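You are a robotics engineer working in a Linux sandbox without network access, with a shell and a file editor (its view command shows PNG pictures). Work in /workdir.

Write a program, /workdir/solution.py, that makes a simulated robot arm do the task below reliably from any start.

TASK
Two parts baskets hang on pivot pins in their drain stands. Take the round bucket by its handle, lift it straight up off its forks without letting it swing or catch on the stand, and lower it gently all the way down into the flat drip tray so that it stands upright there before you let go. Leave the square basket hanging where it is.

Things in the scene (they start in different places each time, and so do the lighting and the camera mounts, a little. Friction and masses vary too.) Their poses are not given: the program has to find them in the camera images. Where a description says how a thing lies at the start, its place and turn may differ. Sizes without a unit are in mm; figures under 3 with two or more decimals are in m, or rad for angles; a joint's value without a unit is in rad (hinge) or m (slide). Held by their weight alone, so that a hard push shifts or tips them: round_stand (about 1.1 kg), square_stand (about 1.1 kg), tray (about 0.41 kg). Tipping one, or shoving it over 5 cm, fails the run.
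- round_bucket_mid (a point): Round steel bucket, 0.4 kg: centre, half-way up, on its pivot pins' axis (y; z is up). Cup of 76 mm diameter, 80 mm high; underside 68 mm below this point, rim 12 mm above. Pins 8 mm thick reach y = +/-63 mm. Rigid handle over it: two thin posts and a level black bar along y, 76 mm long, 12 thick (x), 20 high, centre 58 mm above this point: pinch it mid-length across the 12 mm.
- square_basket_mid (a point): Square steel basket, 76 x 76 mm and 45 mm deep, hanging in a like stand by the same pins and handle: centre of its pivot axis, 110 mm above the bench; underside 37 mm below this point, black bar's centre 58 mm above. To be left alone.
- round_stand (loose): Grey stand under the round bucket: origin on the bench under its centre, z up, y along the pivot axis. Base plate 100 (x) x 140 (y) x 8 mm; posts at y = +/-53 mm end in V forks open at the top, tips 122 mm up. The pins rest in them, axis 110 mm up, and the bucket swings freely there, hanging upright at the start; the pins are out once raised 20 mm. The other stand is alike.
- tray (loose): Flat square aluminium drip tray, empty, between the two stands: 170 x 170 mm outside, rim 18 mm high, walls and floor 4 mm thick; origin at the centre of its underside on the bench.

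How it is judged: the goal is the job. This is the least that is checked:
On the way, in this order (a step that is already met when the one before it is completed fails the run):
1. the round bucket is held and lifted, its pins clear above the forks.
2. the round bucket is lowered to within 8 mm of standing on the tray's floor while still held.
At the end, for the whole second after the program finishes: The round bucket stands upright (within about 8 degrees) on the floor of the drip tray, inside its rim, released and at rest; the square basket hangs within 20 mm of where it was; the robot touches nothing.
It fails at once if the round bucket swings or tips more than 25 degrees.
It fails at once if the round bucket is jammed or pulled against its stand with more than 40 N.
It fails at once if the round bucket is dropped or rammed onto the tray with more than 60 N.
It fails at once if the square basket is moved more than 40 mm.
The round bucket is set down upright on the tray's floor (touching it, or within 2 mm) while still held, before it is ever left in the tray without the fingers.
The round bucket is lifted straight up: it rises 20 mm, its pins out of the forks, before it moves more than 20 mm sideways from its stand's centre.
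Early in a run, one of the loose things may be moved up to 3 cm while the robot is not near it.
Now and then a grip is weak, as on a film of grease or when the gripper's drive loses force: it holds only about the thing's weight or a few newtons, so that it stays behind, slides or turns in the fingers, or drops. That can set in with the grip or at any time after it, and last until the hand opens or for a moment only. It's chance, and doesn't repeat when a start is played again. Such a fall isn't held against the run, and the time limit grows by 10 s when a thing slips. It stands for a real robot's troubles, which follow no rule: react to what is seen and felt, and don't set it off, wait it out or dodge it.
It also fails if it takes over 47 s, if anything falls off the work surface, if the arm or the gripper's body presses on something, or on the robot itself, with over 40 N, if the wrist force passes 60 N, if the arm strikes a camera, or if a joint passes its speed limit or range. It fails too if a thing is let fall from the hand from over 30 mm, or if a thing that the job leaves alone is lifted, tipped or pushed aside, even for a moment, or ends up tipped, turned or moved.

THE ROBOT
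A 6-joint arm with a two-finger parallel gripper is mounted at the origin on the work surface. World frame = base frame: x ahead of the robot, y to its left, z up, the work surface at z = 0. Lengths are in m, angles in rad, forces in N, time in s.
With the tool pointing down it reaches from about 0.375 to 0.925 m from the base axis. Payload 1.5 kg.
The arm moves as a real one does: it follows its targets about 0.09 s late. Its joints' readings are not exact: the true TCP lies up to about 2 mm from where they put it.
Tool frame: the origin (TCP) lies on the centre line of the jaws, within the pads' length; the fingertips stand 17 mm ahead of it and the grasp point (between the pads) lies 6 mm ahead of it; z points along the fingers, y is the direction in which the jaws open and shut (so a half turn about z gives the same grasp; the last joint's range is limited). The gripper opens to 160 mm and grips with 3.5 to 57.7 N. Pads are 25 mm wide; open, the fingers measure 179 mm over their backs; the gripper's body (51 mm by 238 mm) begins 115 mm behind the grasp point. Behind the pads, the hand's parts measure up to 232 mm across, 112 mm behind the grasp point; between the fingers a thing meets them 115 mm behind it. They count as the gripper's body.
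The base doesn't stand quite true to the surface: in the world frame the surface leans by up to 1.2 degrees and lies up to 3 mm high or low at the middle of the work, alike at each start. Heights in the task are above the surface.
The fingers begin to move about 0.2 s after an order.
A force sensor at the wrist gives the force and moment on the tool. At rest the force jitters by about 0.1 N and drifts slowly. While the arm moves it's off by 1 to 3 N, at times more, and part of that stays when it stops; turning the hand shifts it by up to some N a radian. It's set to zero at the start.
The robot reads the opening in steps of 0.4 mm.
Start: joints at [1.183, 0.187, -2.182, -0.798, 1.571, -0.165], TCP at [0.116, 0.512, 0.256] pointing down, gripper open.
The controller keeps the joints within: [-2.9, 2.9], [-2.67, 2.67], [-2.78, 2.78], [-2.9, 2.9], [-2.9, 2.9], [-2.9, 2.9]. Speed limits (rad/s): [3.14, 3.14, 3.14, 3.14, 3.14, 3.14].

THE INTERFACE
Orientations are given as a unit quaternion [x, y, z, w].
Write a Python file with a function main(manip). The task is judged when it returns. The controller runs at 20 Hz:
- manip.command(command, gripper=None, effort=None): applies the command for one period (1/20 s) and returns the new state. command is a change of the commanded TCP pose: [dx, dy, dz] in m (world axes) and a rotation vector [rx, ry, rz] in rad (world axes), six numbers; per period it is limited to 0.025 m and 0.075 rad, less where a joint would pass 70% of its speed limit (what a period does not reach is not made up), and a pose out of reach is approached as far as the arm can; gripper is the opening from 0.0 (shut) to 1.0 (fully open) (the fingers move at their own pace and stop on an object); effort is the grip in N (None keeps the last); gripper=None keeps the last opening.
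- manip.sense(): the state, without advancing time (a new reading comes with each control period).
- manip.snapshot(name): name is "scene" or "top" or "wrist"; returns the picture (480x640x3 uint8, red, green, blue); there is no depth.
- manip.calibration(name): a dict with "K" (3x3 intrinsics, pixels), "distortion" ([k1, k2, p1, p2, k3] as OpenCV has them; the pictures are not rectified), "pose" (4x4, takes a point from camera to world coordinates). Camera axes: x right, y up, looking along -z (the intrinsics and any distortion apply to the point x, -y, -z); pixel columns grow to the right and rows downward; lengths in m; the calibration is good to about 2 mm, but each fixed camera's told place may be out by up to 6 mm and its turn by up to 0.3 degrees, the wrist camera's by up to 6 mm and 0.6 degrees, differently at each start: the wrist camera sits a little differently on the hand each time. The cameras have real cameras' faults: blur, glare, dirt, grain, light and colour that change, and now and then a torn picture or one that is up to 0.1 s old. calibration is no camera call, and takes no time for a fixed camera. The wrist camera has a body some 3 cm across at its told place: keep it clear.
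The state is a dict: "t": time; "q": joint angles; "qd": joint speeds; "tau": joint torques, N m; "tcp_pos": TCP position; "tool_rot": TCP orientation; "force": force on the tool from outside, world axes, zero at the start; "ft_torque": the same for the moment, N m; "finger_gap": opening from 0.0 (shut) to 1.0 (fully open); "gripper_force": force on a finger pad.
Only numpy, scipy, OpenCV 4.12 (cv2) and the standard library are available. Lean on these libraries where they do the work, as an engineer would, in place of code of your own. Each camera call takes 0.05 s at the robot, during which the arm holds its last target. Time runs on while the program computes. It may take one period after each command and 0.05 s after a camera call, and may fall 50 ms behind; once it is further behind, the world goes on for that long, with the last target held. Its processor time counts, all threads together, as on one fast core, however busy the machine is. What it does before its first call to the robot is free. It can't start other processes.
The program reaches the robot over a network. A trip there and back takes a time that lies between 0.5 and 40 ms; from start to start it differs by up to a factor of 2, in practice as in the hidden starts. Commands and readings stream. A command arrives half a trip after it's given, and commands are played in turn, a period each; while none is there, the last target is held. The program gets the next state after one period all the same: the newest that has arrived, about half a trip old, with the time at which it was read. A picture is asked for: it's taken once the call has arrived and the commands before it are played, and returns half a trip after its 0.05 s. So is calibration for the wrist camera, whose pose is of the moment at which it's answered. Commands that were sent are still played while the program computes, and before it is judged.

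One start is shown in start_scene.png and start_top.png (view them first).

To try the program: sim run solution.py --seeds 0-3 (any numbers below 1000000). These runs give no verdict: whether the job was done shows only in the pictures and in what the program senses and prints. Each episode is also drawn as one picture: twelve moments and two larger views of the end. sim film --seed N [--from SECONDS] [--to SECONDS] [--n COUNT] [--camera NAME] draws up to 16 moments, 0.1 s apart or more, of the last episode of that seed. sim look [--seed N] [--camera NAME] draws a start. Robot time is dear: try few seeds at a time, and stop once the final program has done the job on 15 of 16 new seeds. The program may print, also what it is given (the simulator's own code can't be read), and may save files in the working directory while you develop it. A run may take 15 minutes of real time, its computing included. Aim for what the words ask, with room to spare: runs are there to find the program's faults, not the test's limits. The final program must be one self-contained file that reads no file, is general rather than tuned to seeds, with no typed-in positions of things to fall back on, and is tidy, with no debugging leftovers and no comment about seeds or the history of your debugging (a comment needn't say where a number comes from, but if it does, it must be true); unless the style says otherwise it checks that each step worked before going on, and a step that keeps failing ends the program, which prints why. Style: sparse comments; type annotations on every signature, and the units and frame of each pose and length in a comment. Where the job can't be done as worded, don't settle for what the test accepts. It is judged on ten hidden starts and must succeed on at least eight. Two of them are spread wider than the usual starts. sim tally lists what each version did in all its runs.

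View /workdir/start_scene.png

View /workdir/start_top.png

```bash
cd /workdir; ls -la; sim --help; sim run --help; sim look --help; sim film --help; python3 -V; nproc
```

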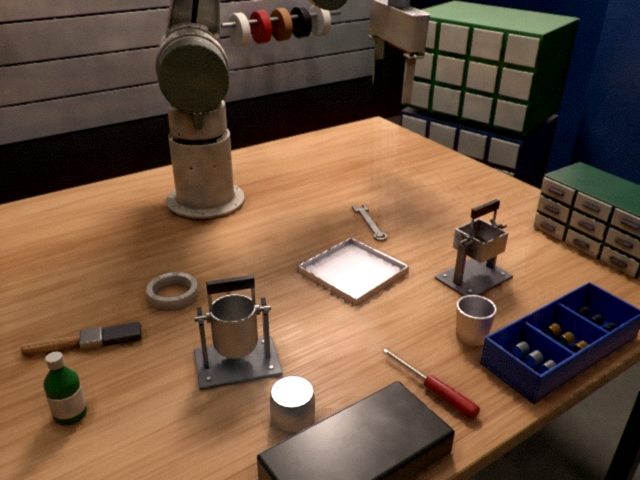

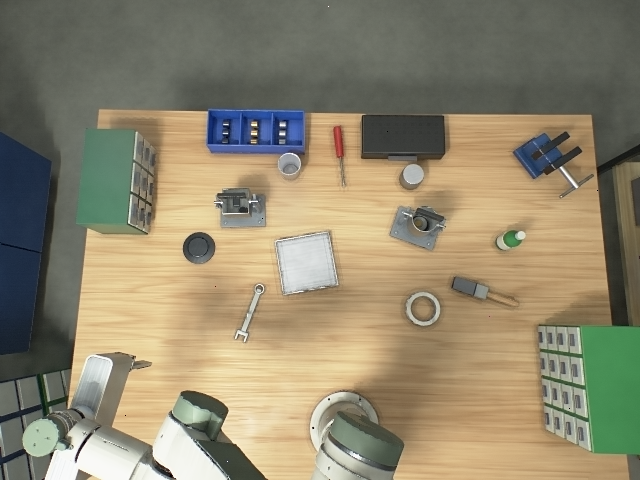

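```text
total 832
drwxr-xr-x  3 agent agent   4096 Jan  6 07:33 .
drwxr-xr-x 23 root  root    4096 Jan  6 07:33 ..
drwxr-xr-x  2 agent agent   4096 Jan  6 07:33 pics
-rw-r--r--  1 agent agent 468434 Jan  1  1970 start_scene.png
-rw-r--r--  1 agent agent 366731 Jan  1  1970 start_top.png
usage: sim [-h] {run,look,film,tally} ...

positional arguments:
  {run,look,film,tally}

options:
  -h, --help            show this help message and exit
usage: sim run [-h] [--seeds SEEDS] [--film] program

positional arguments:
  program

options:
  -h, --help     show this help message and exit
  --seeds SEEDS
  --film
usage: sim look [-h] [--seed SEED] [--camera CAMERA]

options:
  -h, --help       show this help message and exit
  --seed SEED
  --camera CAMERA
usage: sim film [-h] [--seed SEED] [--from START] [--to STOP] [--n N]
                [--camera CAMERA]

options:
  -h, --help       show this help message and exit
  --seed SEED
  --from START
  --to STOP
  --n N
  --camera CAMERA
Python 3.13.15
4
```

```bash
cd /workdir; for s in 0 1 2 3 4 5; do sim look --seed $s --camera top; done; sim look --seed 0 --camera wrist; sim look --seed 1; ls pics; python3 -c "import cv2, scipy, numpy; print(cv2.__version__, scipy.__version__, numpy.__version__)"; sim tally
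```

```text
picture: /workdir/pics/look_1.png
picture: /workdir/pics/look_2.png
picture: /workdir/pics/look_3.png
picture: /workdir/pics/look_4.png
picture: /workdir/pics/look_5.png
picture: /workdir/pics/look_6.png
picture: /workdir/pics/look_7.png
picture: /workdir/pics/look_8.png
look_1.png
look_2.png
look_3.png
look_4.png
look_5.png
look_6.png
look_7.png
look_8.png
4.12.0 1.16.1 2.3.5
no runs yet
```

```bash
cd /workdir; python3 -c "
import cv2,numpy as np
im=[cv2.imread(f'pics/look_{i}.png') for i in range(1,9)]
print([i.shape for i in im])
cv2.imwrite('m.png',np.vstack([np.hstack(im[0:3]),np.hstack(im[3:6])]))
"
```

View /workdir/m.png

View /workdir/pics/look_7.png

View /workdir/pics/look_8.png

```text
[(480, 640, 3), (480, 640, 3), (480, 640, 3), (480, 640, 3), (480, 640, 3), (480, 640, 3), (480, 640, 3), (480, 640, 3)]
```

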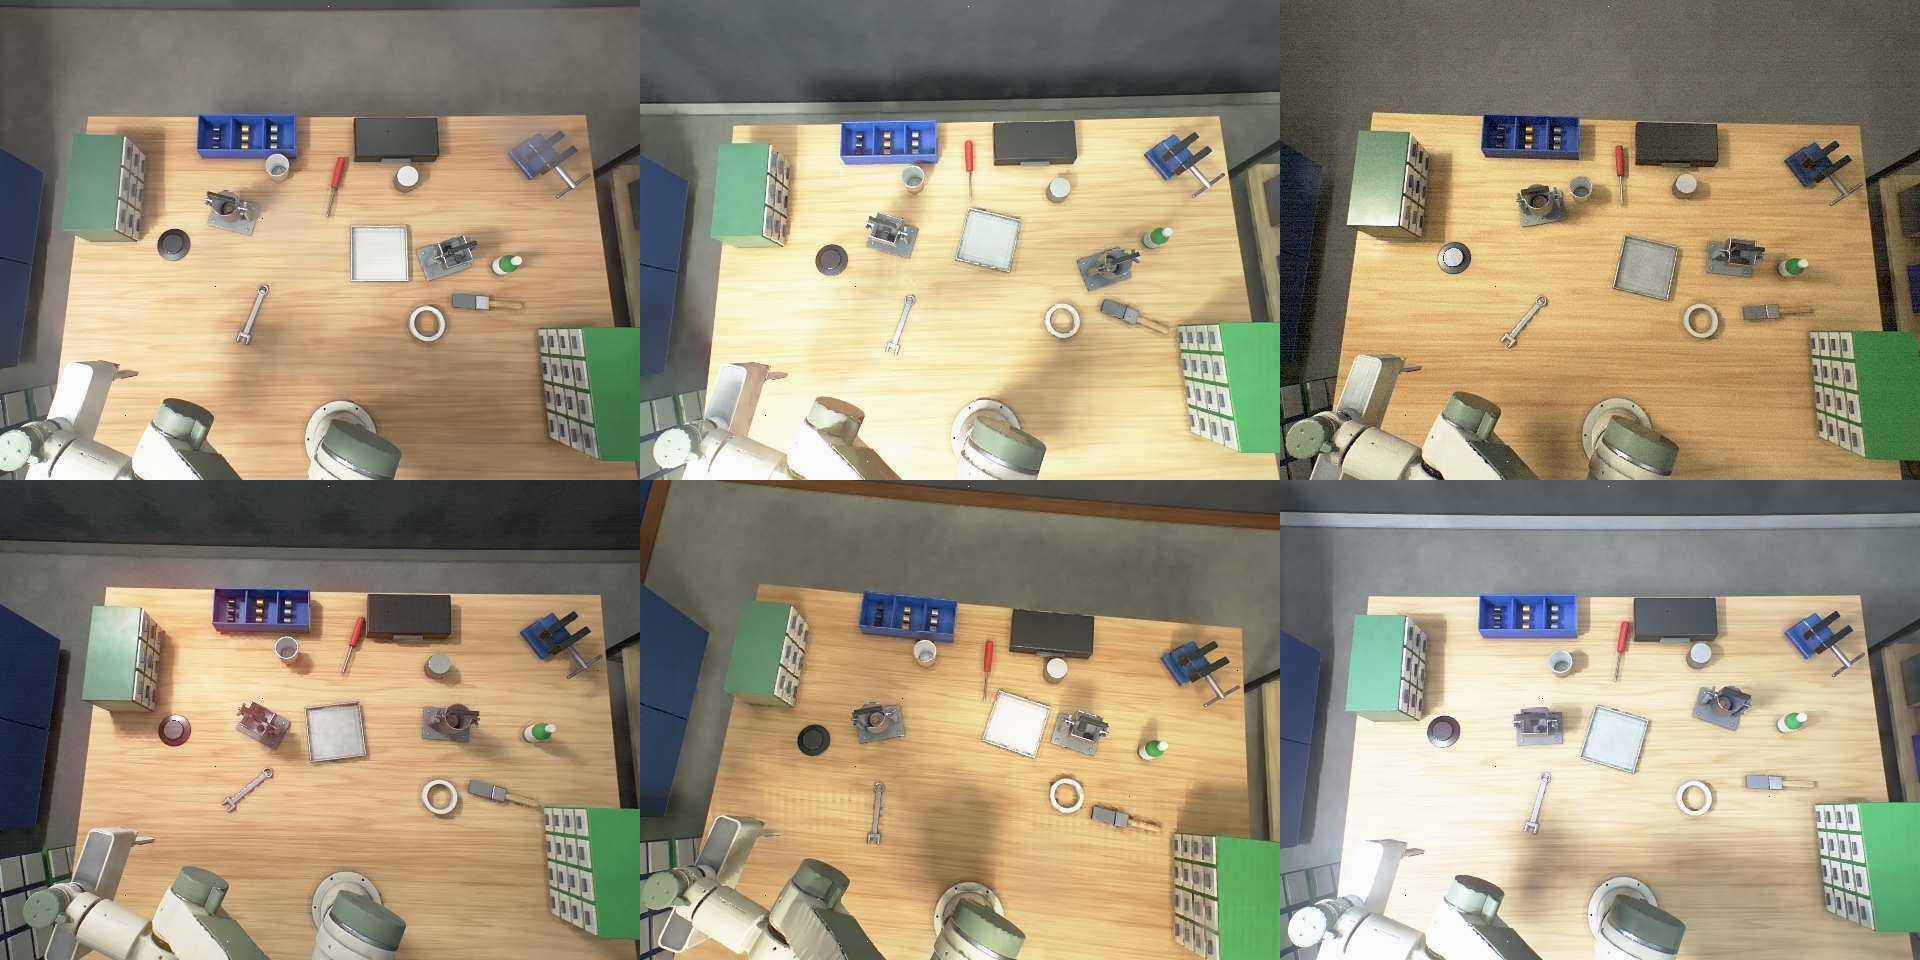

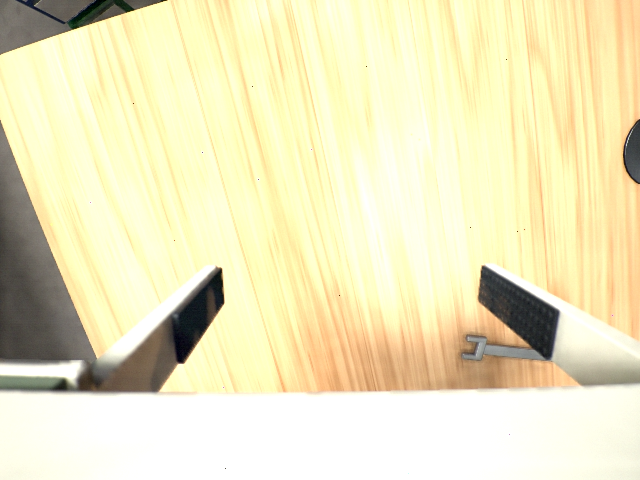

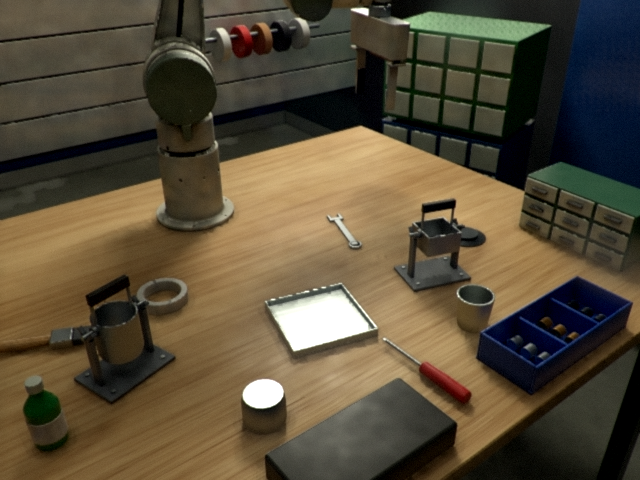

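```bash
cd /workdir; mkdir -p data; cat > cap0.py <<'E'
import numpy as np, pickle, os, time
def main(manip):
    d={}
    for n in ("top","scene","wrist"):
        d[n]=([manip.snapshot(n) for _ in range(2)],manip.calibration(n))
    d['s']=manip.sense()
    k=len([f for f in os.listdir('data') if f.startswith('st')])
    pickle.dump(d,open(f'data/st{k:02d}_{os.getpid()}.pkl','wb'))
    np.set_printoptions(precision=4,suppress=True)
    print(k,d['s'])
    for n in ("top","scene","wrist"): print(n,d[n][1])
E
time sim run cap0.py --seeds 0-1; ls data
```

```text
seed 0: ran (1.67 s)
  peaks (forces smoothed over 0.04 s; joint_speed as a share of its limit): {'wrist_N': 0.43, 'joint_speed': 0.0}
  printed:
    1 {'t': 0.3667, 'q': array([ 1.1827,  0.1924, -2.1896, -0.7918,  1.5708, -0.1652]), 'qd': array([-0.0006,  0.001 , -0.002 ,  0.0013,  0.0001, -0.0005]), 'tau': array([  0.3085, -31.7592,  19.4574,  -5.0639,   0.0096,   0.0067]), 'tcp_pos': array([0.1137, 0.5064, 0.248 ]), 'tool_rot': array([ 0.7813,  0.6241, -0.0085,  0.0047]), 'force': array([-0.199 , -0.206 , -0.2175]), 'ft_torque': array([-0.0177,  0.0092,  0.0038]), 'gripper_force': 0.0, 'finger_gap': 1.0003750937734435}
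    top {'K': array([[405.6,   0. , 321.8],
           [  0. , 405.6, 253.4],
           [  0. ,   0. ,   1. ]]), 'distortion': array([0.028, 0.   , 0.   , 0.   , 0.   ]), 'pose': array([[-0.0073,  0.9803, -0.1975,  0.2826],
           [-1.    , -0.0067,  0.0039,  0.0559],
           [ 0.0025,  0.1975,  0.9803,  1.2105],
           [ 0.    ,  0.    ,  0.    ,  1.    ]])}
    scene {'K': array([[605.0667,   0.    , 336.3   ],
           [  0.    , 605.0667, 253.7667],
           [  0.    ,   0.    ,   1.    ]]), 'distortion': array([-0.0024,  0.    ,  0.    ,  0.    ,  0.    ]), 'pose': array([[ 0.6082, -0.4334,  0.665 ,  1.3224],
           [ 0.7937,  0.3238, -0.5149, -0.5724],
           [ 0.0078,  0.841 ,  0.541 ,  0.7592],
           [ 0.    ,  0.    ,  0.    ,  1.    ]])}
    wrist {'K': array([[333.7333,   0.    , 319.5   ],
           [  0.    , 338.4667, 239.5   ],
           [  0.    ,   0.    ,   1.    ]]), 'distortion': array([-0.0428, -0.001 ,  0.    ,  0.    ,  0.    ]), 'pose': array([[ 0.9755,  0.2132,  0.0549,  0.1122],
           [-0.2201,  0.9488,  0.2266,  0.5789],
           [-0.0038, -0.2331,  0.9724,  0.4277],
           [ 0.    ,  0.    ,  0.    ,  1.    ]])}
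seed 1: ran (1.66 s)
  peaks (forces smoothed over 0.04 s; joint_speed as a share of its limit): {'wrist_N': 0.43, 'joint_speed': 0.0}
  printed:
    0 {'t': 0.3583, 'q': array([ 1.1827,  0.1924, -2.1896, -0.7918,  1.5708, -0.1652]), 'qd': array([ 0.0009,  0.0011, -0.0004,  0.0016, -0.0001,  0.0004]), 'tau': array([  0.2912, -31.7673,  19.4582,  -5.0696,   0.0067,   0.0018]), 'tcp_pos': array([0.1138, 0.5064, 0.248 ]), 'tool_rot': array([ 0.7813,  0.6241, -0.0085,  0.0047]), 'force': array([ 0.0013, -0.0424, -0.1027]), 'ft_torque': array([-0.0047,  0.0025, -0.0055]), 'gripper_force': 0.0, 'finger_gap': 1.0003750937734435}
    top {'K': array([[405.6,   0. , 321.8],
           [  0. , 405.6, 253.4],
           [  0. ,   0. ,   1. ]]), 'distortion': array([0.028, 0.   , 0.   , 0.   , 0.   ]), 'pose': array([[-0.0198,  0.9784, -0.2056,  0.2649],
           [-0.9998, -0.0202,  0.0001,  0.0665],
           [-0.004 ,  0.2055,  0.9786,  1.2314],
           [ 0.    ,  0.    ,  0.    ,  1.    ]])}
    scene {'K': array([[605.0667,   0.    , 336.3   ],
           [  0.    , 605.0667, 253.7667],
           [  0.    ,   0.    ,   1.    ]]), 'distortion': array([-0.0024,  0.    ,  0.    ,  0.    ,  0.    ]), 'pose': array([[ 0.6215, -0.4109,  0.667 ,  1.3255],
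           [ 0.7833,  0.3115, -0.538 , -0.5938],
           [ 0.0133,  0.8568,  0.5155,  0.7209],
           [ 0.    ,  0.    ,  0.    ,  1.    ]])}
    wrist {'K': array([[333.7333,   0.    , 319.5   ],
           [  0.    , 338.4667, 239.5   ],
           [  0.    ,   0.    ,   1.    ]]), 'distortion': array([-0.0428, -0.001 ,  0.    ,  0.    ,  0.    ]), 'pose': array([[ 0.9755,  0.2132,  0.0549,  0.1122],
           [-0.2201,  0.9488,  0.2266,  0.5789],
           [-0.0038, -0.2331,  0.9724,  0.4277],
           [ 0.    ,  0.    ,  0.    ,  1.    ]])}
2 run
st00_1308.pkl
st01_1309.pkl

real	0m8.167s
user	0m0.065s
sys	0m0.004s
```

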